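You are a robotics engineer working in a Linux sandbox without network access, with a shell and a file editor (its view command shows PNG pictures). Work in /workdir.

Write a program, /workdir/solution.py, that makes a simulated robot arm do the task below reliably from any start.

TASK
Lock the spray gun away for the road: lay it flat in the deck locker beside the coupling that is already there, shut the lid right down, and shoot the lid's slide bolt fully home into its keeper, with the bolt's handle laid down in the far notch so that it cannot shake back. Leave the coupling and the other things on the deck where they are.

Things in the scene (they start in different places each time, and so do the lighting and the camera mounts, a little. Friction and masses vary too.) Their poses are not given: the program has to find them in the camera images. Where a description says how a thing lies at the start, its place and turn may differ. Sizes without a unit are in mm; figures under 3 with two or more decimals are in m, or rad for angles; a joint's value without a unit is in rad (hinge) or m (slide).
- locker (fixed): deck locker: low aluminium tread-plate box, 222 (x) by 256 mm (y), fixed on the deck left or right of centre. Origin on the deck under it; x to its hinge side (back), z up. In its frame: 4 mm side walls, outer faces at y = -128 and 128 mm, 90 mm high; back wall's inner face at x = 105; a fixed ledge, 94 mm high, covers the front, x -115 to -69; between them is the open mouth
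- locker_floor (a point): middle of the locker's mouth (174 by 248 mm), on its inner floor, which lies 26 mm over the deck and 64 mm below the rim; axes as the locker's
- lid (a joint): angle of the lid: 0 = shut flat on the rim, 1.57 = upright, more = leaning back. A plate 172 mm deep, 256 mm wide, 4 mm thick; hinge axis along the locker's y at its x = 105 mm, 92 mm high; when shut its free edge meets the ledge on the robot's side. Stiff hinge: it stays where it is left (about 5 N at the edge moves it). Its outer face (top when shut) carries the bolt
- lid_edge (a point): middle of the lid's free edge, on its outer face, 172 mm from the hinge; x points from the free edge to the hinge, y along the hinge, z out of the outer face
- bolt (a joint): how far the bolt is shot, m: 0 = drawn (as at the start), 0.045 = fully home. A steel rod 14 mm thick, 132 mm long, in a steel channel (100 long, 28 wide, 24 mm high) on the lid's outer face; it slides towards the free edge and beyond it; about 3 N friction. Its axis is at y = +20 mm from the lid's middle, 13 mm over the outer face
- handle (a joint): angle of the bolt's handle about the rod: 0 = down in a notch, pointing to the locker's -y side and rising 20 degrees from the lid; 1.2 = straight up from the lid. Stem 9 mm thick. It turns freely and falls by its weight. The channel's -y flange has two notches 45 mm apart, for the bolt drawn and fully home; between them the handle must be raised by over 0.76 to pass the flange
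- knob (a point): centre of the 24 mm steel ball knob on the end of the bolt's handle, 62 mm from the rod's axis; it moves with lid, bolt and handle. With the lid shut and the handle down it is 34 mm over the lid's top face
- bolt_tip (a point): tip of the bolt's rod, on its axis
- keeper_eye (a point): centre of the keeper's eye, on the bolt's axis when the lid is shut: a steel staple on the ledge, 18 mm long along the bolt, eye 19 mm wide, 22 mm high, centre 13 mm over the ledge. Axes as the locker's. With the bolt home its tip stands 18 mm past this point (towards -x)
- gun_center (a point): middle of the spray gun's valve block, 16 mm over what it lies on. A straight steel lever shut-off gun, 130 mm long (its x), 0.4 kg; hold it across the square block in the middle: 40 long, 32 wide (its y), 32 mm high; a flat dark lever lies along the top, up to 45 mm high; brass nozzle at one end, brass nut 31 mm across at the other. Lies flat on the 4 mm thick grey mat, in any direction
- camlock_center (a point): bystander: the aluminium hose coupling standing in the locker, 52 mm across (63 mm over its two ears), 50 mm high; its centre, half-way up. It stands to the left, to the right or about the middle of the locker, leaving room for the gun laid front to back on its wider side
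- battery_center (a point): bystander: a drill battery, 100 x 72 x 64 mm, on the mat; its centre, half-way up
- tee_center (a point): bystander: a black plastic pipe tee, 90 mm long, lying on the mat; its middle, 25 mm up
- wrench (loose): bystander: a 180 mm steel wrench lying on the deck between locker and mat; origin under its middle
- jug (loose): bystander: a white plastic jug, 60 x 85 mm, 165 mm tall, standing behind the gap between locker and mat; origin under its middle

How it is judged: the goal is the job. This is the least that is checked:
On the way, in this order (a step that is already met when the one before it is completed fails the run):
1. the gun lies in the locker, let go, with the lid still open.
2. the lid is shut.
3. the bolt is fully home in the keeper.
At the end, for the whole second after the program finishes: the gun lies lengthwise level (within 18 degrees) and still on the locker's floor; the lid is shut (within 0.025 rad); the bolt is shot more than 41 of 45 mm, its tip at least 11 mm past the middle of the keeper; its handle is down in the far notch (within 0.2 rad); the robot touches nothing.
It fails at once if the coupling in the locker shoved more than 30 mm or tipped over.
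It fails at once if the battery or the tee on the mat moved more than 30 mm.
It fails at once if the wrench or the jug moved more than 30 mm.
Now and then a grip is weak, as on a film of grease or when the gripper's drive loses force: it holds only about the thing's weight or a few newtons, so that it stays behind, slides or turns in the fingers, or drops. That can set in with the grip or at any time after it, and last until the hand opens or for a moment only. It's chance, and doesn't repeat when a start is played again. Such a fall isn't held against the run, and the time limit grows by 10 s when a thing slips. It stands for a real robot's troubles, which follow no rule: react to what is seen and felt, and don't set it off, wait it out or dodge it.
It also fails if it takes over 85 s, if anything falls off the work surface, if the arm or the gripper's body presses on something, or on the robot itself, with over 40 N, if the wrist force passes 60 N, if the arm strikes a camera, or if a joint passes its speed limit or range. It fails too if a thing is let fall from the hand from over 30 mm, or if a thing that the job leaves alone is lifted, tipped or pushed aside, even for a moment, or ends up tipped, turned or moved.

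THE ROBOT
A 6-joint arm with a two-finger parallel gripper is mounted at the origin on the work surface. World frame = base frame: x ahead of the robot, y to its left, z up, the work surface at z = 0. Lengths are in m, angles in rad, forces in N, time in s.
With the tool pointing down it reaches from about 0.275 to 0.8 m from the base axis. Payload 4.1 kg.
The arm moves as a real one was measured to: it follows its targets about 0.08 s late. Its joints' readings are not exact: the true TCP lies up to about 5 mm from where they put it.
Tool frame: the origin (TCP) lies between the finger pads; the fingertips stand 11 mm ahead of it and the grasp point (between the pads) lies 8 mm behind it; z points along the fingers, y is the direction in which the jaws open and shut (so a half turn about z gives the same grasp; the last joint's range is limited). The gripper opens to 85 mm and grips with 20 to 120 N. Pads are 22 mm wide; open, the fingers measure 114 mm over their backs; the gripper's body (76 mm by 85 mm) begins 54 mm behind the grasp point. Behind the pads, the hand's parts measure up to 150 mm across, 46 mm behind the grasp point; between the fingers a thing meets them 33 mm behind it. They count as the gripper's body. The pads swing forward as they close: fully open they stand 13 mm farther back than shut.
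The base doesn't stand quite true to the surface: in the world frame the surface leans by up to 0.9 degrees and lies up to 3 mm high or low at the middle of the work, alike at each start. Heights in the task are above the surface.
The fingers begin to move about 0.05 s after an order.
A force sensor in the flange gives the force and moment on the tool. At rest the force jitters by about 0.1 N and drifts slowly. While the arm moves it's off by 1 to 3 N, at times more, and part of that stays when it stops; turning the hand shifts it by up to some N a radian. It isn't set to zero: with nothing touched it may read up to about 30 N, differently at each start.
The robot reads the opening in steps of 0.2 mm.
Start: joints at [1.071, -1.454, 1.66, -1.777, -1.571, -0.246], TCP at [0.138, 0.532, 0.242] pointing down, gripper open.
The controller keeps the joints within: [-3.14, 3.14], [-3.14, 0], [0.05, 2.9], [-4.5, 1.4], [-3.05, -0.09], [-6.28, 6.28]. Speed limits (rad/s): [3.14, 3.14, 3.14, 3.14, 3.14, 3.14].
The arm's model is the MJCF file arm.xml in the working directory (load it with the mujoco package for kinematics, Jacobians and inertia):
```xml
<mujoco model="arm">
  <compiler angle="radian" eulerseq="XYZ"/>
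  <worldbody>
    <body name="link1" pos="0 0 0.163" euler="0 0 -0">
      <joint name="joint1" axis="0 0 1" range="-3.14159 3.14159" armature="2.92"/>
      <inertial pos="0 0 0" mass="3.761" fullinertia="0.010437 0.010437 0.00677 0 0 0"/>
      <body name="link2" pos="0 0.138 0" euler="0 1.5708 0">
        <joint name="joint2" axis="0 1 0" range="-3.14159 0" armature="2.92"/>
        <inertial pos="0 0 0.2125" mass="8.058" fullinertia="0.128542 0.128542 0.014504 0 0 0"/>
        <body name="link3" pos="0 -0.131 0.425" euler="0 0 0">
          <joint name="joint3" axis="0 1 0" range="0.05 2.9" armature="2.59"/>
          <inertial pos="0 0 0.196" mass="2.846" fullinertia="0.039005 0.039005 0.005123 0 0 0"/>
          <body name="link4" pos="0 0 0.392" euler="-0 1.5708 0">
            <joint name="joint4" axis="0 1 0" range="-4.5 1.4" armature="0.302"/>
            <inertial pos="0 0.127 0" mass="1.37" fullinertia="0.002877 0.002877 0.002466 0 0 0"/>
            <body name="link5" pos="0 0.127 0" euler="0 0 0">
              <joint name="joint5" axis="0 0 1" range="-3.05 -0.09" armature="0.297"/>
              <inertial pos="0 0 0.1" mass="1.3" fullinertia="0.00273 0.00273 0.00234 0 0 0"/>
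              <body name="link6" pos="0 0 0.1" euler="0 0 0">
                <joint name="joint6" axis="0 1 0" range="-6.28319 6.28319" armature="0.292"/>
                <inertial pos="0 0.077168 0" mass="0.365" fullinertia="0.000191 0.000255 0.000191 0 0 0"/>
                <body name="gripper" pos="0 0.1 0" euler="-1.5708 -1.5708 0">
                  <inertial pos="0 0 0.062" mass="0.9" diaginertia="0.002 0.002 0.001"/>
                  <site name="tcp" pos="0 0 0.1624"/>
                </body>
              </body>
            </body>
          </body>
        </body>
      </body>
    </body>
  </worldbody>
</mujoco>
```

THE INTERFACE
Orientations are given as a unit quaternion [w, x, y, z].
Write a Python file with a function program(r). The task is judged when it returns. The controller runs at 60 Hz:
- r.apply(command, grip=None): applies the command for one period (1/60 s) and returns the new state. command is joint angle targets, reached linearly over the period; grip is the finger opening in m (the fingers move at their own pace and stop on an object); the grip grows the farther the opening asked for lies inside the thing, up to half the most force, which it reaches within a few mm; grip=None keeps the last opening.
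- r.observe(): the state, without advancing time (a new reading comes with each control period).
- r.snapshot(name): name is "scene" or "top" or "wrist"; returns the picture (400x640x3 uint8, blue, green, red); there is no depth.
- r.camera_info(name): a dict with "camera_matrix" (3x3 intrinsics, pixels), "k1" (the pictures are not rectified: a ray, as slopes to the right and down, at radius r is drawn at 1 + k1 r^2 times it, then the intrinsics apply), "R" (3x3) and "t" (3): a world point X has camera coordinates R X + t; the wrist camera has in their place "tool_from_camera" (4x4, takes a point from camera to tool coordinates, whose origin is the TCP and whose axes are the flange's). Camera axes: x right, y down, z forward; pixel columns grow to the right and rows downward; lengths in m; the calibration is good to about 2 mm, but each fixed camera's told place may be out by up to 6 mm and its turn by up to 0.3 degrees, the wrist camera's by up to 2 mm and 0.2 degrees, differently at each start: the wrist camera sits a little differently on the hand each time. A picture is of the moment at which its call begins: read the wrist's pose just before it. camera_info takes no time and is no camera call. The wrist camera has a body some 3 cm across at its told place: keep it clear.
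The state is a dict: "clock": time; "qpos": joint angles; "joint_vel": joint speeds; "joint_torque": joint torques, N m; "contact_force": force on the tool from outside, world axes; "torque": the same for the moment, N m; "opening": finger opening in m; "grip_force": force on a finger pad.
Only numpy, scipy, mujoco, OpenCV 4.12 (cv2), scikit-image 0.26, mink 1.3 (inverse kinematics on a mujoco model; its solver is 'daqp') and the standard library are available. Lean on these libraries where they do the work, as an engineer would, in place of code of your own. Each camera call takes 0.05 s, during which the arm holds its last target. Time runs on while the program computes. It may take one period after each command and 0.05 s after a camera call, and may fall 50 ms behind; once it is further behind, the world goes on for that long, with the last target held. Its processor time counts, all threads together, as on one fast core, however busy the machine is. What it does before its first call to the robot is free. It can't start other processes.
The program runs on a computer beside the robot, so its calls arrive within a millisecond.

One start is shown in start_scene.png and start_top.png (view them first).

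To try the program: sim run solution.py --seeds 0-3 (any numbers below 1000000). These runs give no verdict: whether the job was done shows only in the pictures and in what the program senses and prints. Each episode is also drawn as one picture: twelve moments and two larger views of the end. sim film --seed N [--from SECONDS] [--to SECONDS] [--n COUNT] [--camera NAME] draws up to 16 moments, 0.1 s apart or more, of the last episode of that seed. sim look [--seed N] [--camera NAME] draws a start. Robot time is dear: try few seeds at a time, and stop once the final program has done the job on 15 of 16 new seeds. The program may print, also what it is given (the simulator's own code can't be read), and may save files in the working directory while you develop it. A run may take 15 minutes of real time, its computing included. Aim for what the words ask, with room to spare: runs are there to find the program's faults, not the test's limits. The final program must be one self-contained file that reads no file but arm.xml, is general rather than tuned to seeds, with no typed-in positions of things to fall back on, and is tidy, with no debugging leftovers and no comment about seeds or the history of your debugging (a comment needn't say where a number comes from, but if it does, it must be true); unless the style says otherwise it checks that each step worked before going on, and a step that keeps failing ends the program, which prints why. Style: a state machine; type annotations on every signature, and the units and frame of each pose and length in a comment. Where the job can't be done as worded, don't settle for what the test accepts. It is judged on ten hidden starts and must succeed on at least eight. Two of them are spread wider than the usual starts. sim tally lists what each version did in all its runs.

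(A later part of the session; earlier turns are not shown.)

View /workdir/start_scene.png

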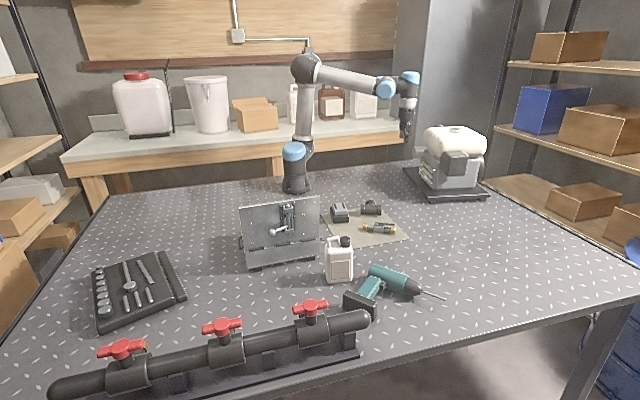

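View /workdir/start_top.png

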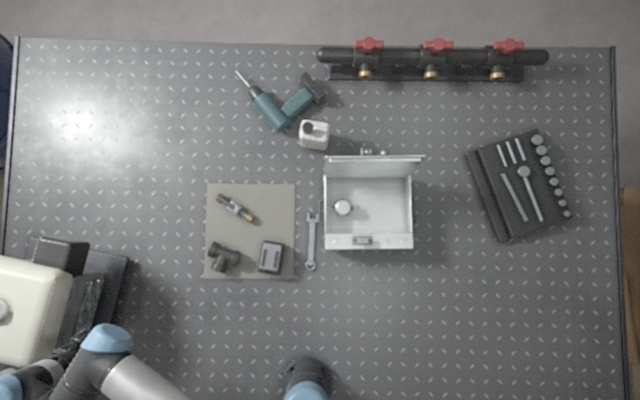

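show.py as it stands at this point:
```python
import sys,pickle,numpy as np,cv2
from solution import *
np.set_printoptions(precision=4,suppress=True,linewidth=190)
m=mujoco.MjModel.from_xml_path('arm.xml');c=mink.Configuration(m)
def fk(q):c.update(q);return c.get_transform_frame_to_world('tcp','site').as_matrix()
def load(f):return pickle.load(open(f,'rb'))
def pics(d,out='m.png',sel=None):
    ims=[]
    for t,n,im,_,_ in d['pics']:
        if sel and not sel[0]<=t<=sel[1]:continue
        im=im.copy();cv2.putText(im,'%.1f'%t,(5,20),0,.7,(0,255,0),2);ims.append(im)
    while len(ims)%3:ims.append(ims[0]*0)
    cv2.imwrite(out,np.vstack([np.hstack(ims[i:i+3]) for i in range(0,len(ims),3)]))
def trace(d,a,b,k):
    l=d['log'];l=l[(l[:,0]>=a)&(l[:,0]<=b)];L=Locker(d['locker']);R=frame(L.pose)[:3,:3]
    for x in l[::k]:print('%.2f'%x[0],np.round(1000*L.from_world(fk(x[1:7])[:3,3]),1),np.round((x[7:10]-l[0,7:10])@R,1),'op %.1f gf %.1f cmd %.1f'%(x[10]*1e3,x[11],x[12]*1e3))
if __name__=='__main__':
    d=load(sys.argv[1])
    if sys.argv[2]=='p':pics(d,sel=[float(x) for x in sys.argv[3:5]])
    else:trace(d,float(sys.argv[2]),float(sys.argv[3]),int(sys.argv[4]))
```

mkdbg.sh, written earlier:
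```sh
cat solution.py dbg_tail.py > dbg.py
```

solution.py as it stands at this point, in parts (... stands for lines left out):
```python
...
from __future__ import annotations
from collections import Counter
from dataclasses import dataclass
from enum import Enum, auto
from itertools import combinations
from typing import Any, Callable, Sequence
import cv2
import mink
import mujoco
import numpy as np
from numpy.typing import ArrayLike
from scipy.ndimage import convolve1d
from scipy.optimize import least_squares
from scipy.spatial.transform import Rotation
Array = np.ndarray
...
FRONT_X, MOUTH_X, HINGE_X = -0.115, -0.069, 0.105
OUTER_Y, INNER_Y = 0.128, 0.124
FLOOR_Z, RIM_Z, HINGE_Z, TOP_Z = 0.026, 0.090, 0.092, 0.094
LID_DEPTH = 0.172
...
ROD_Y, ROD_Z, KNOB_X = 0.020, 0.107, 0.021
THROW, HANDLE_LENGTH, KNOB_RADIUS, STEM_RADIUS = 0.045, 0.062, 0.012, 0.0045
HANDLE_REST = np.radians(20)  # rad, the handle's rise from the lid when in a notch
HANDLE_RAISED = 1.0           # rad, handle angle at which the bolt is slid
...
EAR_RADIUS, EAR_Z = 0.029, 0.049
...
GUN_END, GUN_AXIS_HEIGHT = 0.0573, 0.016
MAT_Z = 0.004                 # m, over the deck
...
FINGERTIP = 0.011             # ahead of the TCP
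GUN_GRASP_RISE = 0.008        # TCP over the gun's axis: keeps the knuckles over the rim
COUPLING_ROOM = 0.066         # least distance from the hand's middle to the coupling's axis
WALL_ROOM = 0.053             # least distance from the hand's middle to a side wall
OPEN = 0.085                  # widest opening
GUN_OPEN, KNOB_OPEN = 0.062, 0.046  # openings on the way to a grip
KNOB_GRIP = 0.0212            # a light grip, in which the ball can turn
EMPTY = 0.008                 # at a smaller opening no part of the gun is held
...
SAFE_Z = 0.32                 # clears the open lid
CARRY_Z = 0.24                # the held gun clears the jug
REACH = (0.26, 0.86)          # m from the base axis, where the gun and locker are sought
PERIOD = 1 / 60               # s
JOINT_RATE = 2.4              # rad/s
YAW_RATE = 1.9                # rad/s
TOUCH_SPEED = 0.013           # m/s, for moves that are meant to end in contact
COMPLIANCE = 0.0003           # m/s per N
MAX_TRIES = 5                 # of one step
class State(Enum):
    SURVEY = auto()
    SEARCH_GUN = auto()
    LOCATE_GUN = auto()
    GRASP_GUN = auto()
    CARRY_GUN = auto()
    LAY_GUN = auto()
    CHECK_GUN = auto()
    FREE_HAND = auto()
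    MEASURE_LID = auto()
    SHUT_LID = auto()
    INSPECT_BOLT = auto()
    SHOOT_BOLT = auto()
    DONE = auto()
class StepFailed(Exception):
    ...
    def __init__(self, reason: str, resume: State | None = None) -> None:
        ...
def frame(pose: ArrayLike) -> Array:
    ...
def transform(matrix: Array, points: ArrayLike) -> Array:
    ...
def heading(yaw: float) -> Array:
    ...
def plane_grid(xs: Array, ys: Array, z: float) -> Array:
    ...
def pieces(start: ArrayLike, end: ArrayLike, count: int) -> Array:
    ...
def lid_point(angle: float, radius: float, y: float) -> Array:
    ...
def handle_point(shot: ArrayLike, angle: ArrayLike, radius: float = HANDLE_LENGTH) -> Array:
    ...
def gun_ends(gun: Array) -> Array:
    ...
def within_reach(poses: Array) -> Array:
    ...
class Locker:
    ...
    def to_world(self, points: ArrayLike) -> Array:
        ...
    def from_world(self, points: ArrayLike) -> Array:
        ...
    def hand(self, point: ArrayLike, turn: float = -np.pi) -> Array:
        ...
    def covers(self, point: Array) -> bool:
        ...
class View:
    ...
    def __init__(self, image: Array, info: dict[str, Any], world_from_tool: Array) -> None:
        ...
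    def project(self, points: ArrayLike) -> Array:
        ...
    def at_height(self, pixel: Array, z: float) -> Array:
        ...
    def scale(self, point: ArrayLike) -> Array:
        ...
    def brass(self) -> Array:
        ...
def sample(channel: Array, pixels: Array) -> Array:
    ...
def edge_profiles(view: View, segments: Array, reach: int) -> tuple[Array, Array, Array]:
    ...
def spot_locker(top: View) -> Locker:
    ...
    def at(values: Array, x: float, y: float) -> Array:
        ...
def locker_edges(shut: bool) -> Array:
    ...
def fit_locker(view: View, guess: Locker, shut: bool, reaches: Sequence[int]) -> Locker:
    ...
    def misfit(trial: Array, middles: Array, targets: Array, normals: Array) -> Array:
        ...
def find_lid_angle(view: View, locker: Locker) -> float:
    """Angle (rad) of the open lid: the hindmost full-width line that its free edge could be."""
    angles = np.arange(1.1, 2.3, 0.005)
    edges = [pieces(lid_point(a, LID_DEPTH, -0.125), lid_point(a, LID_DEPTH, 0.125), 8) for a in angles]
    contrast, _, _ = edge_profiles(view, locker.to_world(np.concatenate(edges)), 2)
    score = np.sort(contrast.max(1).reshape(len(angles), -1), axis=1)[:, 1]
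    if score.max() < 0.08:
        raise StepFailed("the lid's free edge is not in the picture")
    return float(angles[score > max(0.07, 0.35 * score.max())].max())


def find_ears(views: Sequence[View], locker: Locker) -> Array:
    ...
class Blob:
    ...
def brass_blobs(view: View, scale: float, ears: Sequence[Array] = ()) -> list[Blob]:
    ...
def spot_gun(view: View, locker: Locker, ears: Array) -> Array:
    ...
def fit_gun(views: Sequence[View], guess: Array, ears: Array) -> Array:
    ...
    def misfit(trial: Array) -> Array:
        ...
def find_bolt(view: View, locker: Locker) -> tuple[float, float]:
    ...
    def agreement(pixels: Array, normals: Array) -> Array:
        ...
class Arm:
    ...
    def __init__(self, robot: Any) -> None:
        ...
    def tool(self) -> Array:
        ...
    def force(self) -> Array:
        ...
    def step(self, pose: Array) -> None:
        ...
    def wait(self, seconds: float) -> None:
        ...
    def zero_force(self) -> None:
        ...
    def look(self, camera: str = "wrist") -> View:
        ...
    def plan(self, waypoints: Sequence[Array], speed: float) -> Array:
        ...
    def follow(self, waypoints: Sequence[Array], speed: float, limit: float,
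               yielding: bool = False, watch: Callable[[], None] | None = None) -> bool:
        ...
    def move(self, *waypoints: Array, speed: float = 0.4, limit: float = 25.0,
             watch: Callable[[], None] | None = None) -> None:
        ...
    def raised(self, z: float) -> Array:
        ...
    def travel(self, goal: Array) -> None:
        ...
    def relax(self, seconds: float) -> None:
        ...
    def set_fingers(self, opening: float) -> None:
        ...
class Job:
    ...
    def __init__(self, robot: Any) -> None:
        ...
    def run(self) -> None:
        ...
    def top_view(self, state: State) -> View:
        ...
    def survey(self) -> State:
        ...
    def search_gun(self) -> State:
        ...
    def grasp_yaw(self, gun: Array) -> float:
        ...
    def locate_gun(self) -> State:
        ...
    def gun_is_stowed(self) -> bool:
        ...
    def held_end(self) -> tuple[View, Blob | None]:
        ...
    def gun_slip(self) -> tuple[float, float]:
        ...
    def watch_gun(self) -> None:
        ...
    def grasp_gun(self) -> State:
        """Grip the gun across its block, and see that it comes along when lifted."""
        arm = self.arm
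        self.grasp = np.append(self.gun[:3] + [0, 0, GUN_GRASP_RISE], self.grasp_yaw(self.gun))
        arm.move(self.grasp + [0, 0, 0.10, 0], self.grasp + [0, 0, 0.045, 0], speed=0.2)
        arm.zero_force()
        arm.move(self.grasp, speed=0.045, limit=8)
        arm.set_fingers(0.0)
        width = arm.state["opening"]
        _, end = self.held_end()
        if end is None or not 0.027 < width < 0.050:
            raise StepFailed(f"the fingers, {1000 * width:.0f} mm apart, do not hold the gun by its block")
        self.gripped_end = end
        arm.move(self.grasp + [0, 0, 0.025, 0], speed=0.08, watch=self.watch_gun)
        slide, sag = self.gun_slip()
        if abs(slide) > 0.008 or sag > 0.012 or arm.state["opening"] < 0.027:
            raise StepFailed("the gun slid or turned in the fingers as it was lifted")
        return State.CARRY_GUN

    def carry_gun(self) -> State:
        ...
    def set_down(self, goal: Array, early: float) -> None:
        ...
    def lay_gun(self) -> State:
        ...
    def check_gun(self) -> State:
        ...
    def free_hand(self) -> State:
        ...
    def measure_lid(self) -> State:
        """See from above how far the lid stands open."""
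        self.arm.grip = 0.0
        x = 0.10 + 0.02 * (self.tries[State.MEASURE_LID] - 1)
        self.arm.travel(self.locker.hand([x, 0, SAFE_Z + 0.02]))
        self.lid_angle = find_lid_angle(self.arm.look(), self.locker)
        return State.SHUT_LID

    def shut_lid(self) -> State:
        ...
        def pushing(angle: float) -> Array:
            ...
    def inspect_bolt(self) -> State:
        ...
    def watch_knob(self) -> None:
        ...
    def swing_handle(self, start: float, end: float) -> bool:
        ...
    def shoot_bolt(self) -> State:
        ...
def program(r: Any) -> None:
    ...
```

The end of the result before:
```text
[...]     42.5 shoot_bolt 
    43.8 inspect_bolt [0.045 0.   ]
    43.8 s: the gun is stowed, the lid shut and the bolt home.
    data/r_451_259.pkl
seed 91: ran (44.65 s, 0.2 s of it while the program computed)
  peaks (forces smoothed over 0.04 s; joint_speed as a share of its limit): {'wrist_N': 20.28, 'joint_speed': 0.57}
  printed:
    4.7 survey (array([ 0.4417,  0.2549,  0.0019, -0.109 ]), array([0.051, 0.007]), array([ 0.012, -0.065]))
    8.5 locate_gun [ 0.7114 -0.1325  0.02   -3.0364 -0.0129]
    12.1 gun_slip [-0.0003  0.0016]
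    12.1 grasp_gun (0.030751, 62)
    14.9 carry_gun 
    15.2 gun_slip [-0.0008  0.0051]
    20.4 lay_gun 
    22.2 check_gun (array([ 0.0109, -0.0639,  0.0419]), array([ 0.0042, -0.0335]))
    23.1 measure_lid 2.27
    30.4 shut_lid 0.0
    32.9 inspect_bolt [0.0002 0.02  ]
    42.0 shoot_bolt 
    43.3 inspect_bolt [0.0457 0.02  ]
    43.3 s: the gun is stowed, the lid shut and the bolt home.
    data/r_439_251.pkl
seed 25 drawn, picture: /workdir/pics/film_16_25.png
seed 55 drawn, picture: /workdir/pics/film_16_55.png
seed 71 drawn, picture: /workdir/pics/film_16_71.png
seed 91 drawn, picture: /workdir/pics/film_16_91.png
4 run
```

```bash
cd /workdir; cat > t6.py <<'E'
from show import *
import glob
for f in sorted(glob.glob('data/r_*')):
    d=load(f);V=[View(p[2],p[3],fk(p[4])) for p in d['pics']];T=[p[0] for p in d['pics']]
    L=fit_locker(V[1],spot_locker(V[0]),False,(22,12,6,3))
    tm=[m[0] for m in d['marks'] if m[1]=='measure_lid']
    if not tm: continue
    i=np.searchsorted(T,tm[-1]-.1)
    a=find_ears([V[2]],L);b=find_ears([V[i-1]],L)
    l=d['log'];t=[m[0] for m in d['marks'] if m[1]=='lay_gun'][-1];l=l[(l[:,0]>t+1.5)&(l[:,0]<t+5.5)];F=(l[:,7:10]-l[0,7:10])@frame(L.pose)[:3,:3]
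    print(f,'coupling',a.mean(0)[:2],'moved',(b-a).mean(0)[:2],'turn',np.arctan2(*(a[0]-a[1])[:2])-np.arctan2(*(b[0]-b[1])[:2]),'maxF',np.abs(F).max(0).round(1),'z',round(min(L.from_world(fk(x[1:7])[:3,3])[2] for x in l),4))
E
python t6.py; python show.py data/r_546_102.pkl 17 19.6 6; python show.py data/r_546_102.pkl 34 41.5 14;python show.py data/r_546_102.pkl p 14 50
```

View /workdir/m.png

```text
data/r_439_251.pkl coupling [0.05  0.006] moved [ 0.044 -0.064] turn -1.35 maxF [ 2.   2.2 11.8] z 0.0475
data/r_451_259.pkl coupling [ 0.036 -0.016] moved [0.059 0.073] turn 1.4 maxF [ 1.5  1.4 10. ] z 0.0475
data/r_546_102.pkl coupling [0.029 0.   ] moved [ 0.065 -0.074] turn 1.3499999999999999 maxF [ 2.5  1.2 13.3] z 0.0468
data/r_561_-97.pkl coupling [ 0.004 -0.074] moved [-0.071  0.099] turn -1.5500000000000003 maxF [1.7 1.2 9.1] z 0.0454
17.00 [ 11.6 -69.3  70.3] [0. 0. 0.] op 30.8 gf 60.3 cmd 0.0
17.10 [ 11.5 -69.3  67.5] [ 0.5 -0.1 -0.4] op 30.8 gf 60.3 cmd 0.0
17.20 [ 11.6 -69.3  67.1] [-0.  -0.5  0.7] op 30.8 gf 60.3 cmd 0.0
17.30 [ 11.6 -69.3  66.6] [ 0.4 -0.4  0.4] op 30.8 gf 60.3 cmd 0.0
17.40 [ 11.6 -69.3  65.3] [-0.1 -0.5  0.5] op 30.8 gf 60.3 cmd 0.0
17.50 [ 11.6 -69.3  64. ] [-0.2 -0.3  0.5] op 30.8 gf 60.3 cmd 0.0
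17.60 [ 11.6 -69.3  62.7] [-0.1 -0.8  0.6] op 30.8 gf 60.3 cmd 0.0
17.70 [ 11.6 -69.3  61.4] [ 0.1 -0.7  0.2] op 30.8 gf 60.3 cmd 0.0
17.80 [ 11.6 -69.3  60.1] [ 0.4 -0.7  0.7] op 30.8 gf 60.3 cmd 0.0
17.90 [ 11.6 -69.3  58.8] [-0.2 -0.3  0.8] op 30.8 gf 60.3 cmd 0.0
18.00 [ 11.6 -69.3  57.5] [-0.2 -0.   0.9] op 30.8 gf 60.3 cmd 0.0
18.10 [ 11.6 -69.3  56.2] [-0.1 -0.5  1. ] op 30.8 gf 60.3 cmd 0.0
18.20 [ 11.6 -69.3  54.9] [ 0.5 -0.3  0.3] op 30.8 gf 60.3 cmd 0.0
18.30 [ 11.6 -69.3  53.6] [ 0.4 -0.5  0.6] op 30.8 gf 60.3 cmd 0.0
18.40 [ 11.6 -69.3  52.3] [ 0.1 -0.8  0.6] op 30.8 gf 60.3 cmd 0.0
18.50 [ 11.6 -69.3  51. ] [-0.1 -0.6  0.4] op 30.8 gf 60.3 cmd 0.0
18.60 [ 11.6 -69.3  49.7] [ 0.2 -0.7  6.2] op 30.8 gf 61.0 cmd 0.0
18.70 [ 11.8 -69.3  49.7] [ 0.1 -1.3  1.4] op 32.2 gf 4.3 cmd 39.8
18.80 [ 11.7 -69.3  49.6] [ 0.3 -0.7  3.6] op 39.8 gf 0.0 cmd 39.8
18.90 [ 11.7 -69.3  49.6] [ 0.4 -0.4  3.4] op 39.8 gf 0.0 cmd 39.8
19.00 [ 11.6 -69.3  49.8] [ 0.3 -0.4  2.9] op 39.8 gf 0.0 cmd 39.8
19.10 [ 11.5 -69.3  53.5] [-0.3 -1.1  2.4] op 39.8 gf 0.0 cmd 39.8
19.20 [ 11.5 -69.3  64.4] [ 0.3 -1.4  2.6] op 39.8 gf 0.0 cmd 39.8
19.30 [ 11.8 -69.3  79.2] [ 0.3 -0.7  3.9] op 39.8 gf 0.0 cmd 39.8
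19.40 [ 11.8 -69.3  94.2] [-0.9 -0.8  2.4] op 39.8 gf 0.0 cmd 39.8
19.50 [ 11.8 -69.3 109.3] [-1.1 -0.8  2.9] op 39.8 gf 0.0 cmd 39.8
19.60 [ 11.8 -69.3 124.2] [-0.8 -0.7  3.8] op 39.8 gf 0.0 cmd 39.8
34.00 [ 20.7 -37.8 126.9] [0. 0. 0.] op 46.0 gf 0.0 cmd 46.0
34.23 [ 20.8 -37.8 126.4] [-0.2  0.   0.4] op 46.0 gf 0.0 cmd 46.0
34.47 [ 20.8 -37.8 126.4] [-0.5 -0.1  0.1] op 28.5 gf 0.0 cmd 27.2
34.70 [ 20.2 -37.9 126.3] [-9.1 -1.6  5.4] op 23.3 gf 6.3 cmd 21.9
34.93 [ 19.9 -37.9 126.6] [-5.4 -1.   2.9] op 21.9 gf 35.8 cmd 21.2
35.17 [ 19.7 -37.8 126.8] [-3.  -1.5 -0.4] op 21.9 gf 35.7 cmd 21.2
35.40 [ 19.7 -34.7 133.6] [-1.7 -1.9 -1.9] op 21.9 gf 35.6 cmd 21.2
35.63 [ 19.8 -29.8 141.4] [-2.3 -3.2 -2.7] op 21.9 gf 35.7 cmd 21.2
35.87 [ 19.8 -23.7 148.5] [-1.1 -3.7 -2.4] op 21.9 gf 35.7 cmd 21.2
36.10 [ 19.9 -16.6 154.6] [-0.9 -4.9 -1.1] op 21.9 gf 35.8 cmd 21.2
36.33 [ 20.   -8.7 159.6] [-0.8 -4.7  1.1] op 21.9 gf 35.8 cmd 21.2
36.57 [ 20.1  -0.1 163.3] [-0.6 -5.4  2.2] op 21.9 gf 35.9 cmd 21.2
36.80 [ 20.2   5.8 165.1] [ 0.2 -4.3  1.5] op 21.9 gf 35.9 cmd 21.2
37.03 [ 15.7   5.8 165.1] [ 2.7 -4.5  0.4] op 21.9 gf 35.9 cmd 21.2
37.27 [  6.4   5.7 165.1] [ 2.2 -3.3 -0.1] op 21.9 gf 35.8 cmd 21.2
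37.50 [ -2.9   5.6 165.1] [ 2.5 -3.   0.6] op 21.9 gf 35.8 cmd 21.2
37.73 [-12.3   5.6 165.1] [ 2.5 -3.3  1. ] op 21.9 gf 35.8 cmd 21.2
37.97 [-18.4   5.5 165.2] [ 2.6 -3.6  1. ] op 21.9 gf 35.9 cmd 21.2
38.20 [-19.9   5.4 165.2] [ 2.3 -3.4  1.1] op 21.9 gf 35.9 cmd 21.2
38.43 [-22.3   5.3 165.2] [ 2.8 -4.   1.7] op 21.9 gf 35.9 cmd 21.2
38.67 [-24.6   5.2 165.2] [ 2.  -3.9  1.3] op 21.9 gf 35.9 cmd 21.2
38.90 [-25.4   5.  165.3] [ 7.6 -1.5 -5.4] op 21.9 gf 35.6 cmd 21.2
39.13 [-25.    4.7 165.1] [ 2.7 -3.1 -1.5] op 21.9 gf 35.9 cmd 21.2
39.37 [-25.   -1.3 163.2] [ 3.1  0.4 -2.5] op 21.9 gf 35.8 cmd 21.2
39.60 [-25.1  -9.5 159.4] [ 2.   4.1 -2.3] op 21.9 gf 35.8 cmd 21.2
39.83 [-25.1 -17.2 154.4] [ 0.7  4.6 -1.7] op 21.9 gf 35.8 cmd 21.2
40.07 [-25.2 -24.2 148.2] [-0.4  5.3 -1.5] op 21.9 gf 35.8 cmd 21.2
40.30 [-25.2 -30.2 141.1] [-0.5  5.  -0.1] op 21.9 gf 35.9 cmd 21.2
40.53 [-25.3 -35.  133.2] [-1.8  5.  -0.1] op 21.9 gf 36.0 cmd 21.2
40.77 [-25.3 -37.2 128.7] [-1.3  0.4 -0.1] op 25.4 gf 0.0 cmd 46.0
41.00 [-25.2 -37.7 128.8] [-0.5  0.2 -0.2] op 46.0 gf 0.0 cmd 46.0
41.23 [-25.4 -37.7 131.7] [-0.7 -0.3 -1.8] op 46.0 gf 0.0 cmd 46.0
41.47 [-24.9 -37.7 156.5] [-0.2 -0.6  0.3] op 46.0 gf 0.0 cmd 46.0
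```

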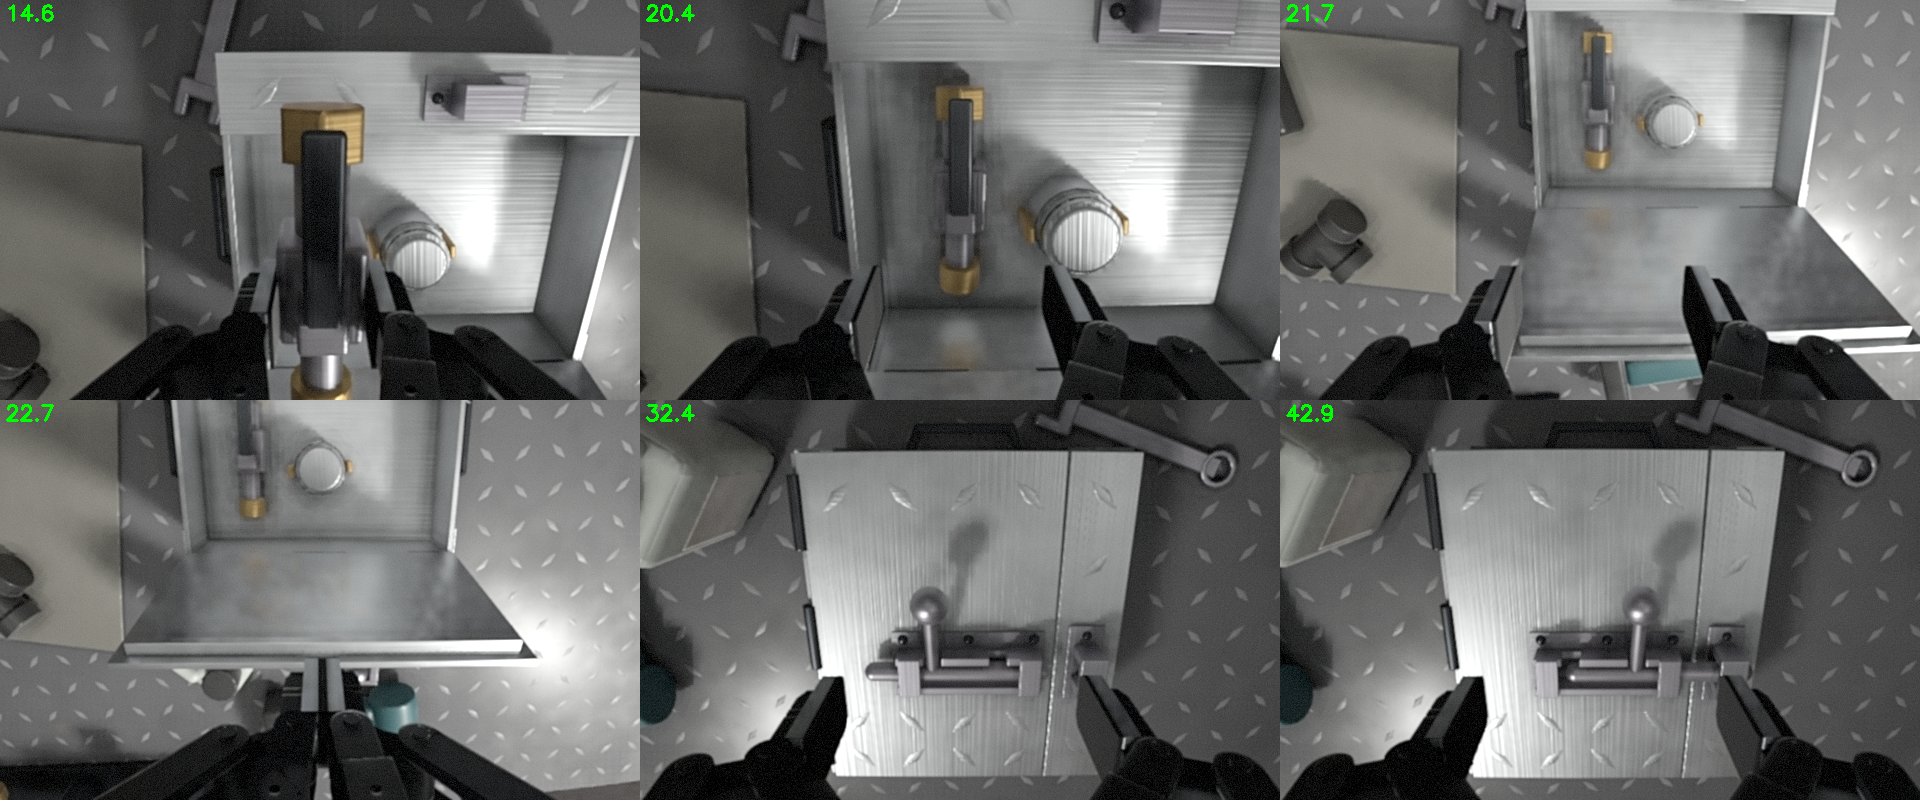

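```bash
cd /workdir; python - <<'E'
s=open('solution.py').read()
def rep(a,b):
    global s
    assert s.count(a)==1,a
    s=s.replace(a,b)
rep('''        self.arm.grip = 0.0
        x = 0.10 + 0.02 * (self.tries[State.MEASURE_LID] - 1)
''','''        self.arm.grip = OPEN
        x = 0.145 - 0.02 * (self.tries[State.MEASURE_LID] - 1)
''')
rep("axis=1)[:, 1]","axis=1)[:, 2]")
rep("np.arange(1.1, 2.3, 0.005)","np.arange(1.1, 2.2, 0.005)")
rep("sag > 0.012","sag > 0.015")
open('solution.py','w').write(s)
t=open('t6.py').read()
t=t.replace("a=find_ears([V[2]],L);b=find_ears([V[i-1]],L)","""a=find_ears([V[2]],L)
    def cen(v):
        o=[]
        for e in a:
            g=plane_grid(e[0]+np.arange(-.009,.0091,.0005),e[1]+np.arange(-.007,.0071,.0005),EAR_Z);w=(sample(v.brass(),v.project(L.to_world(g)))-.05).clip(0);o.append((g*w[...,None]).sum((0,1))/w.sum())
        return np.array(o)
    a,b=cen(V[2]),cen(V[i-1])""")
open('t6.py','w').write(t)
E
python t6.py; rm data/r_*; sh mkdbg.sh
mk(){ cat dbg.py > $1.py; cat >> $1.py <<E
def inject(t,g,marks):
    for name,a,b,v in $2:
        m=[x for x,n in marks if n==name]
        if m and a<t-m[0]<b and g<v: return v
    return g
E
}
mk i1 "[('carry_gun',1.35,1.7,.04),('shoot_bolt',5.0,5.5,.035)]"
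mk i2 "[('carry_gun',0.3,1.6,.0318),('shoot_bolt',3.0,3.4,.035)]"
mk i3 "[('lay_gun',0.5,0.8,.04)]"
mk i4 "[('grasp_gun',2.6,3.3,.034)]"
sim run i1.py --seeds 100 > o1 & sim run i2.py --seeds 101 >o2 & sim run i3.py --seeds 102 >o3 & sim run i4.py --seeds 103 >o4 & wait; cat o1 o2 o3 o4
```

```text
data/r_439_251.pkl coupling [0.0502 0.0067] moved [-0.0002  0.0025] turn -0.01994626317707908 maxF [ 2.   2.2 11.8] z 0.0475
data/r_451_259.pkl coupling [ 0.0354 -0.0151] moved [-0.     -0.0013] turn 0.0028577503328678262 maxF [ 1.5  1.4 10. ] z 0.0475
data/r_546_102.pkl coupling [0.0284 0.0002] moved [-0.0008  0.0027] turn 0.0008237891507957978 maxF [ 2.5  1.2 13.3] z 0.0468
data/r_561_-97.pkl coupling [ 0.0039 -0.0735] moved [-0.0002 -0.0021] turn 0.0068619865006737946 maxF [1.7 1.2 9.1] z 0.0454
seed 100: ran (52.84 s, 0.07 s of it while the program computed)
  peaks (forces smoothed over 0.04 s; joint_speed as a share of its limit): {'wrist_N': 18.14, 'joint_speed': 0.57}
  printed:
    4.6 survey (array([ 0.4745,  0.1933,  0.0009, -0.2505]), array([0.044, 0.046]), array([ 0.012 , -0.0455]))
    8.7 locate_gun [ 0.6539 -0.2762  0.018   2.4584 -0.0053]
    12.2 gun_slip [-0.0002  0.0018]
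    12.2 grasp_gun (0.030912000000000002, 61)
    14.2 s: CARRY_GUN failed: the gun slipped out of the fingers
    14.8 free_hand 
    18.4 locate_gun [ 0.5927 -0.0183  0.0172 -2.2308  0.0186]
    21.9 gun_slip [-0.0009  0.0035]
    21.9 grasp_gun (0.039445, 60)
    24.5 carry_gun 
    24.7 gun_slip [-0.0012  0.0053]
    29.7 lay_gun 
    31.5 check_gun (array([ 0.0115, -0.0501,  0.0375]), array([0.0372, 0.0135]))
    32.5 measure_lid 1.74
    38.6 shut_lid 0.0
    41.0 inspect_bolt [0.0002 0.04  ]
    50.1 shoot_bolt 
    51.5 inspect_bolt [0.0457 0.02  ]
    51.5 s: the gun is stowed, the lid shut and the bolt home.
    data/r_471_193.pkl
seed 100 drawn, picture: /workdir/pics/film_18_100.png
1 run
seed 101: ran (51.75 s, 0.17 s of it while the program computed)
  peaks (forces smoothed over 0.04 s; joint_speed as a share of its limit): {'wrist_N': 20.8, 'joint_speed': 0.63}
  printed:
    4.5 survey (array([ 0.4207, -0.2882,  0.007 ,  0.0583]), array([ 0.005, -0.039]), array([0.024, 0.049]))
    9.0 locate_gun [0.4288 0.2042 0.0175 2.1546 0.0125]
    12.5 gun_slip [-0.0005  0.0036]
    12.5 grasp_gun (0.030751, 60)
    15.2 carry_gun 
    15.4 gun_slip [0.0268 0.0556]
    22.8 lay_gun 
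    24.7 check_gun (array([0.0401, 0.0527, 0.0548]), array([-0.0469, -0.003 ]))
    25.7 measure_lid 1.68
    31.9 shut_lid 0.0
    34.4 inspect_bolt [-0.0005  0.04  ]
    38.8 s: SHOOT_BOLT failed: the knob is not in the fingers
    40.1 s: INSPECT_BOLT failed: the bolt is shot 0 mm with its handle at 0.04 rad
    49.0 shoot_bolt 
    50.4 inspect_bolt [0.0443 0.04  ]
    50.4 s: the gun is stowed, the lid shut and the bolt home.
    data/r_417_-288.pkl
seed 101 drawn, picture: /workdir/pics/film_19_101.png
1 run
seed 102: ran (41.73 s, 0.19 s of it while the program computed)
  peaks (forces smoothed over 0.04 s; joint_speed as a share of its limit): {'wrist_N': 16.02, 'joint_speed': 0.71}
  printed:
    4.6 survey (array([ 0.4982,  0.2483, -0.0013, -0.1064]), array([ 0.032, -0.069]), array([0.012, 0.034]))
    9.2 locate_gun [ 0.4031 -0.1499  0.0215  2.1093 -0.0572]
    12.8 gun_slip [0.0007 0.0057]
    12.8 grasp_gun (0.030268000000000003, 67)
    15.4 carry_gun 
    15.6 gun_slip [0.0006 0.0075]
    16.5 s: LAY_GUN failed: the gun slipped out of the fingers
    17.3 free_hand 
    20.4 locate_gun [0.5075 0.2806 0.0402 3.0449 0.0552]
    21.8 measure_lid 1.5
    27.4 shut_lid 0.007427398156988072
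    29.9 inspect_bolt [0.0009 0.02  ]
    39.0 shoot_bolt 
    40.3 inspect_bolt [0.045 0.02 ]
    40.3 s: the gun is stowed, the lid shut and the bolt home.
    data/r_496_245.pkl
seed 102 drawn, picture: /workdir/pics/film_20_102.png
1 run
seed 103: ran (52.23 s, 0.08 s of it while the program computed)
  peaks (forces smoothed over 0.04 s; joint_speed as a share of its limit): {'wrist_N': 19.68, 'joint_speed': 0.64}
  printed:
    4.4 survey (array([ 0.535 , -0.2233,  0.0054,  0.2061]), array([ 0.044, -0.02 ]), array([0.012 , 0.0585]))
    8.3 locate_gun [ 0.5931  0.0668  0.019   0.9371 -0.0232]
    11.8 gun_slip [0.0058 0.027 ]
    11.8 s: GRASP_GUN failed: the gun slid or turned in the fingers as it was lifted
    14.0 free_hand 
    18.1 locate_gun [ 0.5927  0.0677  0.0184 -2.2039  0.022 ]
    21.6 gun_slip [0.0002 0.0001]
    21.6 grasp_gun (0.030751, 61)
    23.9 carry_gun 
    24.1 gun_slip [-0.0004  0.0034]
    29.3 lay_gun 
    31.1 check_gun (array([0.0115, 0.0603, 0.038 ]), array([ 0.0053, -0.0388]))
    32.2 measure_lid 1.55
    38.2 shut_lid 0.0
    40.6 inspect_bolt [-0.0005  0.02  ]
    49.5 shoot_bolt 
    50.9 inspect_bolt [0.045 0.02 ]
    50.9 s: the gun is stowed, the lid shut and the bolt home.
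    data/r_531_-225.pkl
seed 103 drawn, picture: /workdir/pics/film_17_103.png
1 run
```

```bash
cd /workdir; sed -i 's/cen(V\[i-1\])/cen(V[i])/' t6.py; python t6.py; python - <<'E'
from show import *
o=[]
for f,a,b in (('data/r_471_193.pkl',15,33),('data/r_417_-288.pkl',15,26),('data/r_496_245.pkl',17,21)):
    d=load(f);o+=[p for p in d['pics'] if a<p[0]<b]
pics(dict(pics=o))
trace(load('data/r_417_-288.pkl'),16,22.5,10)
E
```

View /workdir/m.png

```text
data/r_417_-288.pkl coupling [ 0.0039 -0.0388] moved [ 0.001  -0.0007] turn 0.00399659523161594 maxF [13.8  0.9  4.4] z 0.0717
data/r_471_193.pkl coupling [0.0437 0.0453] moved [-0.0001  0.0006] turn -0.006049823198634105 maxF [ 2.6  1.6 11.7] z 0.0504
data/r_496_245.pkl coupling [ 0.0314 -0.0693] moved [ 0.0001 -0.0018] turn 0.007377375311501774 maxF [2.7 1.8 4.2] z 0.1253
data/r_531_-225.pkl coupling [ 0.0433 -0.0196] moved [ 0.0007 -0.0007] turn 0.0053419013899801 maxF [ 2.4  1.4 12.1] z 0.046
16.00 [ 14.9  49.3 188.3] [0. 0. 0.] op 30.8 gf 63.3 cmd 0.0
16.17 [ 37.5  49.3 179.5] [0.9 0.4 1. ] op 30.8 gf 63.3 cmd 0.0
16.33 [ 46.5  49.4 160.9] [0.9 1.5 1.2] op 30.8 gf 63.3 cmd 0.0
16.50 [ 46.6  49.4 136.1] [0.1 2.  0.9] op 30.8 gf 63.3 cmd 0.0
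16.67 [ 45.7  49.5 118.9] [-10.4   0.7   2.4] op 30.8 gf 63.6 cmd 0.0
16.83 [ 45.6  49.4 117.2] [-11.4   0.9   4.3] op 30.8 gf 63.7 cmd 0.0
17.00 [ 45.6  49.4 117.2] [-11.5   1.1   4. ] op 30.8 gf 63.7 cmd 0.0
17.17 [ 45.6  49.3 116.7] [-12.7   0.6   4.7] op 30.8 gf 63.8 cmd 0.0
17.33 [ 45.6  49.3 116.2] [-13.4   0.6   5.1] op 30.8 gf 63.8 cmd 0.0
17.50 [ 45.4  49.3 114.2] [-15.1   0.8   5.2] op 30.8 gf 63.8 cmd 0.0
17.67 [ 45.3  49.3 111.9] [-15.3   0.2   3.7] op 30.8 gf 63.8 cmd 0.0
17.83 [ 45.2  49.3 109.7] [-15.4   0.3   3.6] op 30.8 gf 63.8 cmd 0.0
18.00 [ 45.2  49.3 107.5] [-16.2   0.2   4. ] op 30.8 gf 63.8 cmd 0.0
18.17 [ 45.2  49.3 105.3] [-16.7   0.4   3.8] op 30.8 gf 63.8 cmd 0.0
18.33 [ 45.2  49.3 103.2] [-16.8   0.7   4.3] op 30.8 gf 63.8 cmd 0.0
18.50 [ 45.2  49.3 101. ] [-17.    0.2   3.4] op 30.8 gf 63.8 cmd 0.0
18.67 [45.2 49.3 98.8] [-17.4   0.3   3.6] op 30.8 gf 63.8 cmd 0.0
18.83 [45.2 49.3 96.6] [-17.9   0.3   4. ] op 30.8 gf 63.8 cmd 0.0
19.00 [45.2 49.3 94.5] [-17.    0.2   3.7] op 30.8 gf 63.8 cmd 0.0
19.17 [45.2 49.3 92.3] [-17.5  -0.1   3.7] op 30.8 gf 63.8 cmd 0.0
19.33 [45.2 49.3 90.2] [-17.1   0.4   3.5] op 30.8 gf 63.8 cmd 0.0
19.50 [45.2 49.3 88. ] [-16.9  -0.4   3.5] op 30.8 gf 63.8 cmd 0.0
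19.67 [45.2 49.3 85.9] [-17.    1.    3.5] op 30.8 gf 63.8 cmd 0.0
19.83 [45.3 49.3 83.7] [-16.    0.5   3.5] op 30.8 gf 63.8 cmd 0.0
20.00 [46.  49.4 81.8] [ 0.6  0.7 -0.6] op 30.8 gf 63.3 cmd 0.0
20.17 [45.4 49.6 81.4] [ 0.7  0.2 -0.2] op 31.7 gf 10.3 cmd 31.8
20.33 [45.4 49.6 81.3] [0.3 0.7 0.2] op 31.7 gf 10.4 cmd 31.8
20.50 [45.6 49.6 78.6] [1.3 0.8 0.5] op 31.7 gf 10.4 cmd 31.8
20.67 [45.7 49.5 75.3] [0.3 0.7 1.2] op 31.7 gf 10.4 cmd 31.8
20.83 [45.9 49.5 71.9] [0.7 0.2 0.9] op 31.7 gf 10.4 cmd 31.8
21.00 [46.  49.5 68.6] [0.5 0.2 0.6] op 31.7 gf 10.4 cmd 31.8
21.17 [46.1 49.5 65.3] [-0.7  0.5  0.9] op 31.7 gf 10.4 cmd 31.8
21.33 [46.2 49.5 61.9] [-2.   0.3  1.4] op 31.7 gf 10.5 cmd 31.8
21.50 [46.2 49.5 58.5] [-3.7  0.3  1.6] op 31.7 gf 10.5 cmd 31.8
21.67 [46.2 49.5 56.4] [-3.8  0.8  1.4] op 31.7 gf 10.5 cmd 39.8
21.83 [46.8 49.3 56.8] [0.6 0.5 4.4] op 39.8 gf 0.0 cmd 39.8
22.00 [46.7 49.3 57.6] [0.5 0.7 3.9] op 39.8 gf 0.0 cmd 39.8
22.17 [46.6 49.4 71.6] [0.9 0.7 4. ] op 39.8 gf 0.0 cmd 39.8
22.33 [46.8 49.3 96.4] [ 0.3 -0.6  3.5] op 39.8 gf 0.0 cmd 39.8
22.50 [ 46.8  49.3 121.5] [0.4 0.8 4.6] op 39.8 gf 0.0 cmd 39.8
```

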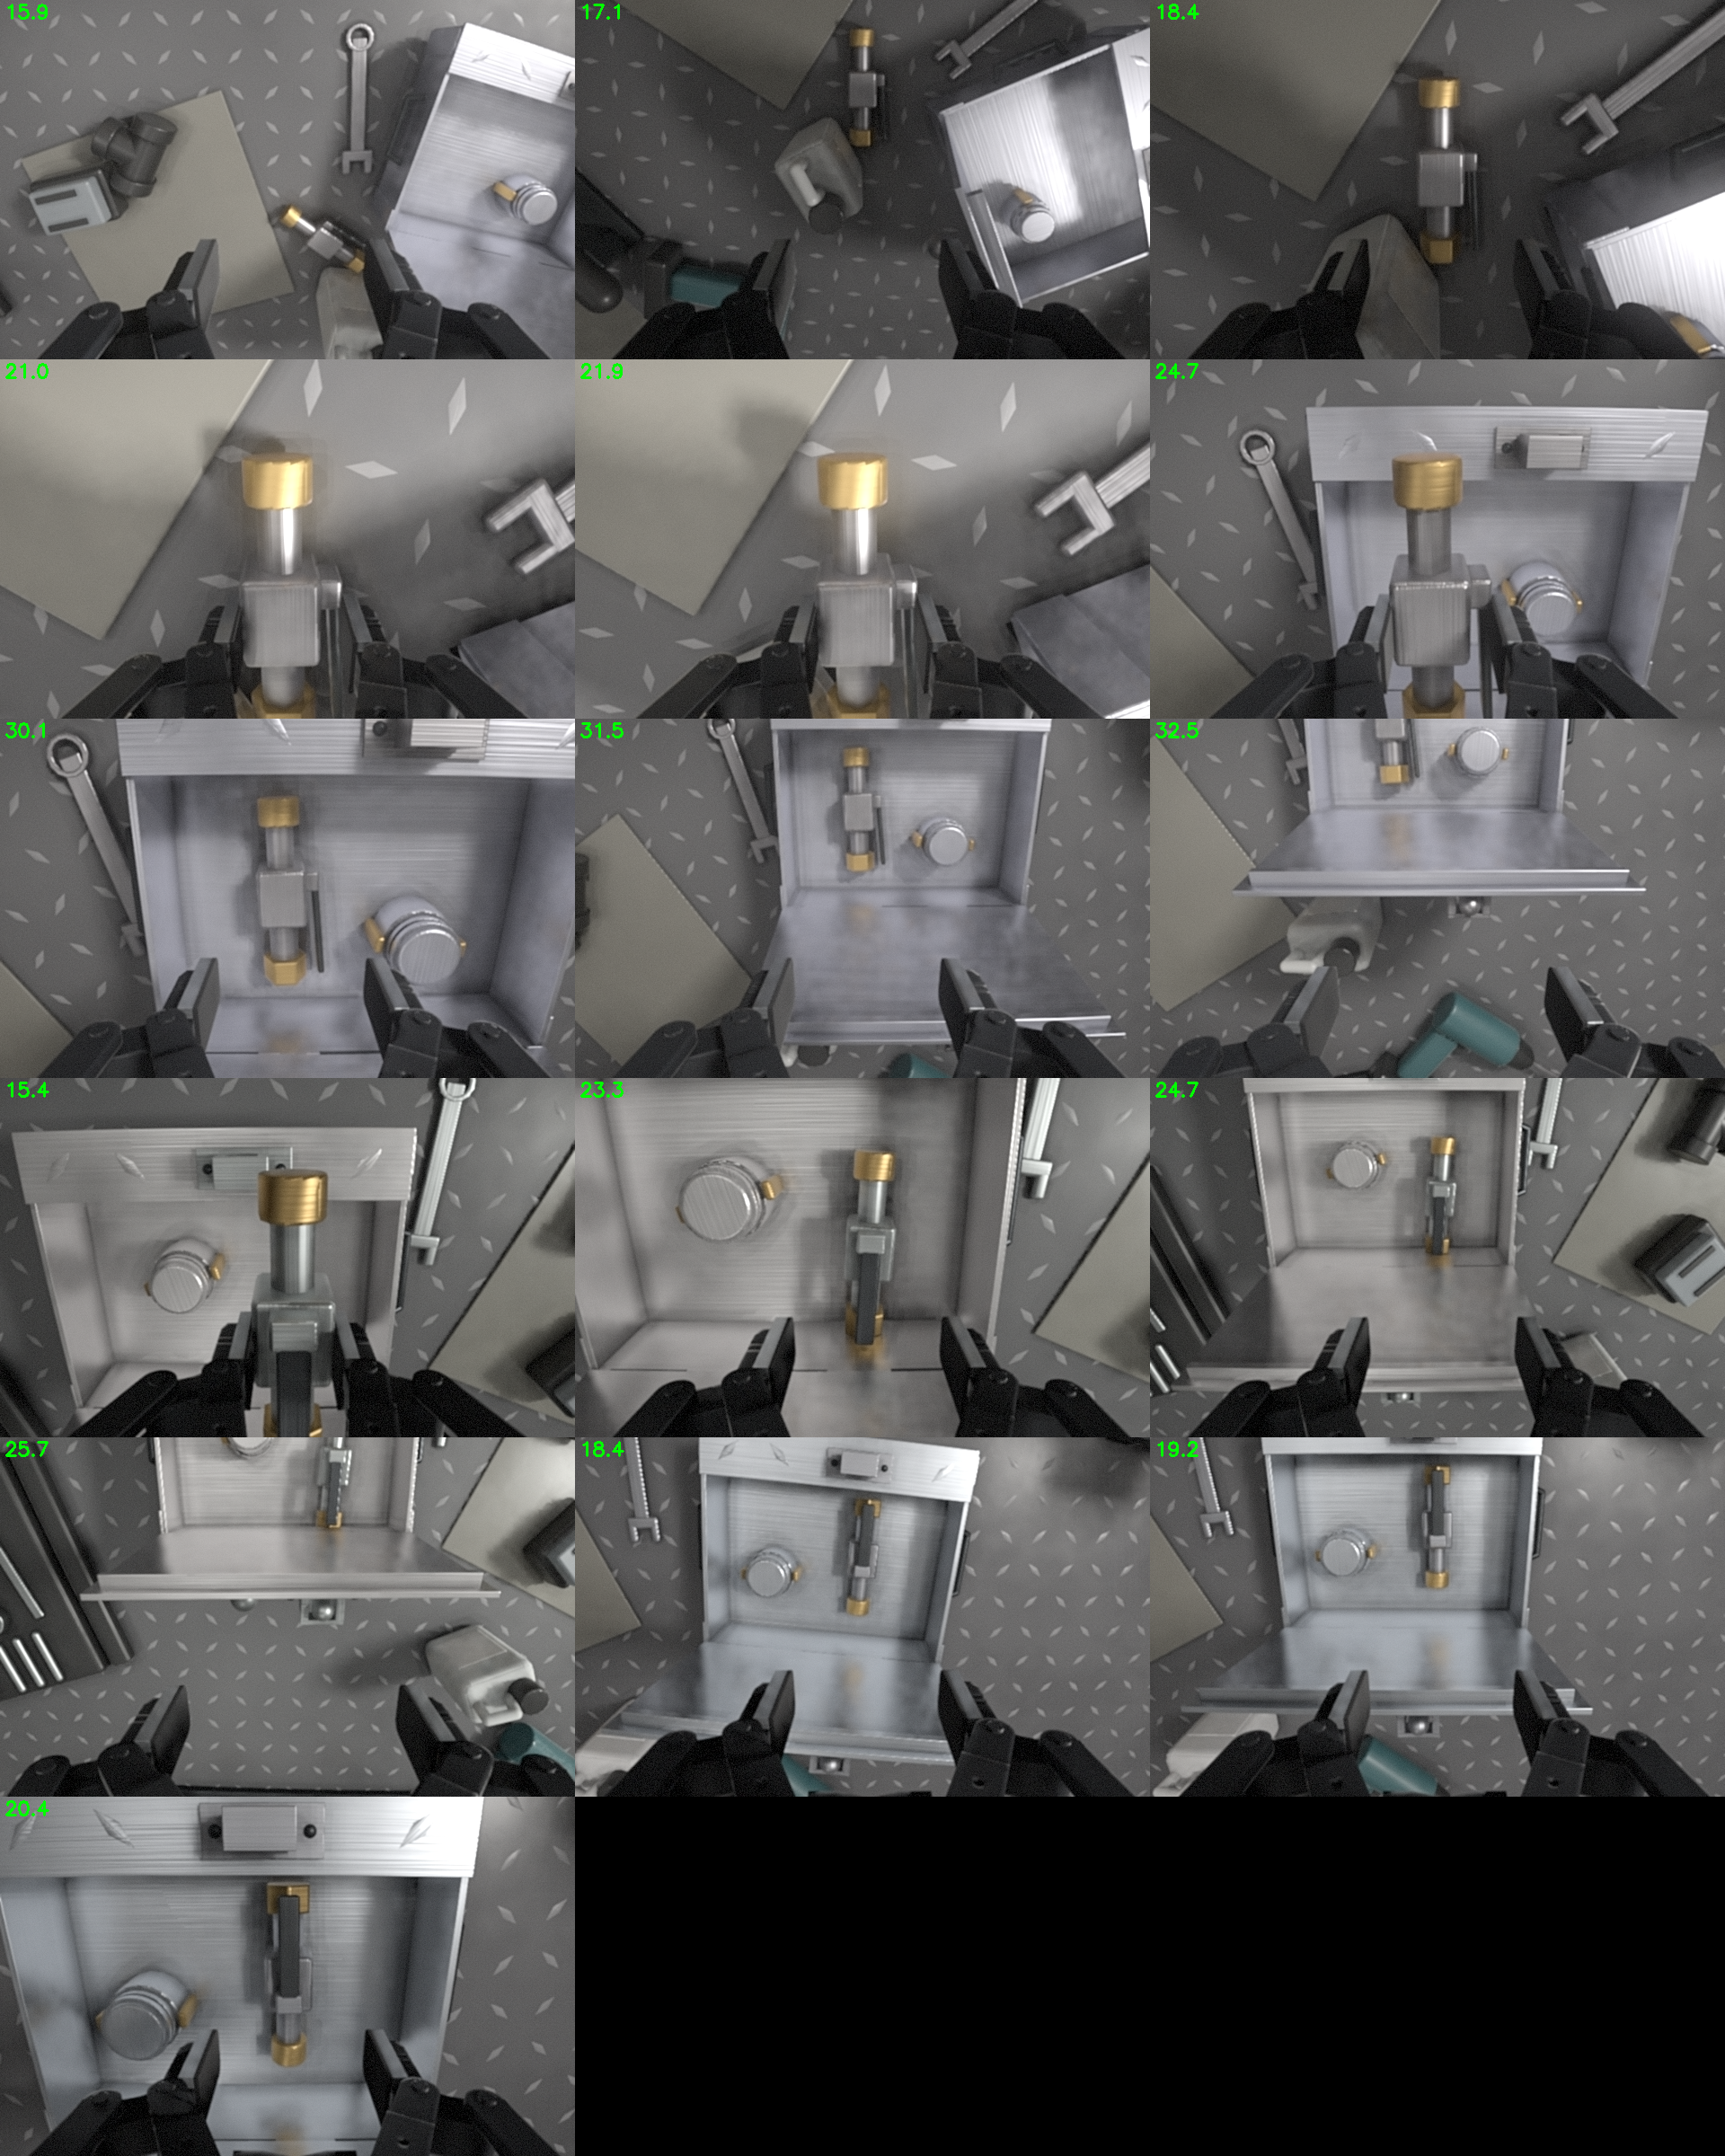

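```bash
cd /workdir; python - <<'E'
from show import *
import glob
rows=[]
for f in sorted(glob.glob('data/r_*')):
  d=load(f);o=[]
  for p in d['pics']:
    l=d['log'];st=l[min(np.searchsorted(l[:,0],p[0]-.02),len(l)-1)]
    if p[1]=='wrist' and st[12]==0 and st[10]>.008:
        v=View(p[2],p[3],fk(p[4]));print(f,round(p[0],1),[(b.pixel.round(),b.width,b.area) for b in brass_blobs(v,2940)])
        if len(o)<3:o.append(np.hstack([p[2],cv2.applyColorMap(np.uint8(np.clip(v.brass()*500,0,255)),cv2.COLORMAP_JET)])[60:220].reshape(160,2,640,3)[:,:,200:440].reshape(160,480,3))
  rows.append(np.hstack(o))
cv2.imwrite('m.png',np.vstack(rows))
E
```

View /workdir/m.png

```text
data/r_417_-288.pkl 11.7 [(array([325., 134.]), 80, 4473.5), (array([324., 381.]), 68, 2397.5)]
data/r_417_-288.pkl 12.5 [(array([325., 134.]), 78, 4361.5), (array([324., 381.]), 68, 2339.5)]
data/r_417_-288.pkl 15.4 [(array([302., 155.]), 131, 8169.5), (array([326., 382.]), 65, 2191.5)]
data/r_471_193.pkl 11.4 [(array([325., 135.]), 79, 4426.5), (array([323., 383.]), 66, 2024.5)]
data/r_471_193.pkl 12.2 [(array([325., 135.]), 78, 4381.5), (array([323., 383.]), 64, 1989.5)]
data/r_471_193.pkl 21.0 [(array([308., 135.]), 80, 4772.5), (array([310., 382.]), 86, 2845.5)]
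data/r_471_193.pkl 21.9 [(array([309., 136.]), 78, 4536.0), (array([310., 382.]), 86, 2855.0)]
data/r_471_193.pkl 24.7 [(array([309., 136.]), 77, 4397.5), (array([316., 381.]), 68, 2415.5), (array([431., 265.]), 89, 1690.5)]
data/r_496_245.pkl 12.0 [(array([325., 140.]), 83, 4594.0), (array([324., 382.]), 57, 1806.0)]
data/r_496_245.pkl 12.8 [(array([325., 136.]), 80, 4263.0), (array([323., 378.]), 56, 2264.0)]
data/r_496_245.pkl 15.6 [(array([325., 136.]), 79, 4133.0), (array([323., 377.]), 57, 2328.0)]
data/r_531_-225.pkl 11.8 [(array([327., 125.]), 71, 3444.5), (array([330., 358.]), 49, 1883.0)]
data/r_531_-225.pkl 20.8 [(array([328., 136.]), 85, 4858.5), (array([326., 382.]), 60, 2015.0)]
data/r_531_-225.pkl 21.6 [(array([328., 135.]), 85, 4847.0), (array([326., 382.]), 59, 1939.0)]
data/r_531_-225.pkl 24.1 [(array([329., 135.]), 83, 4827.5), (array([326., 382.]), 59, 1988.5), (array([220., 263.]), 87, 1723.5)]
```

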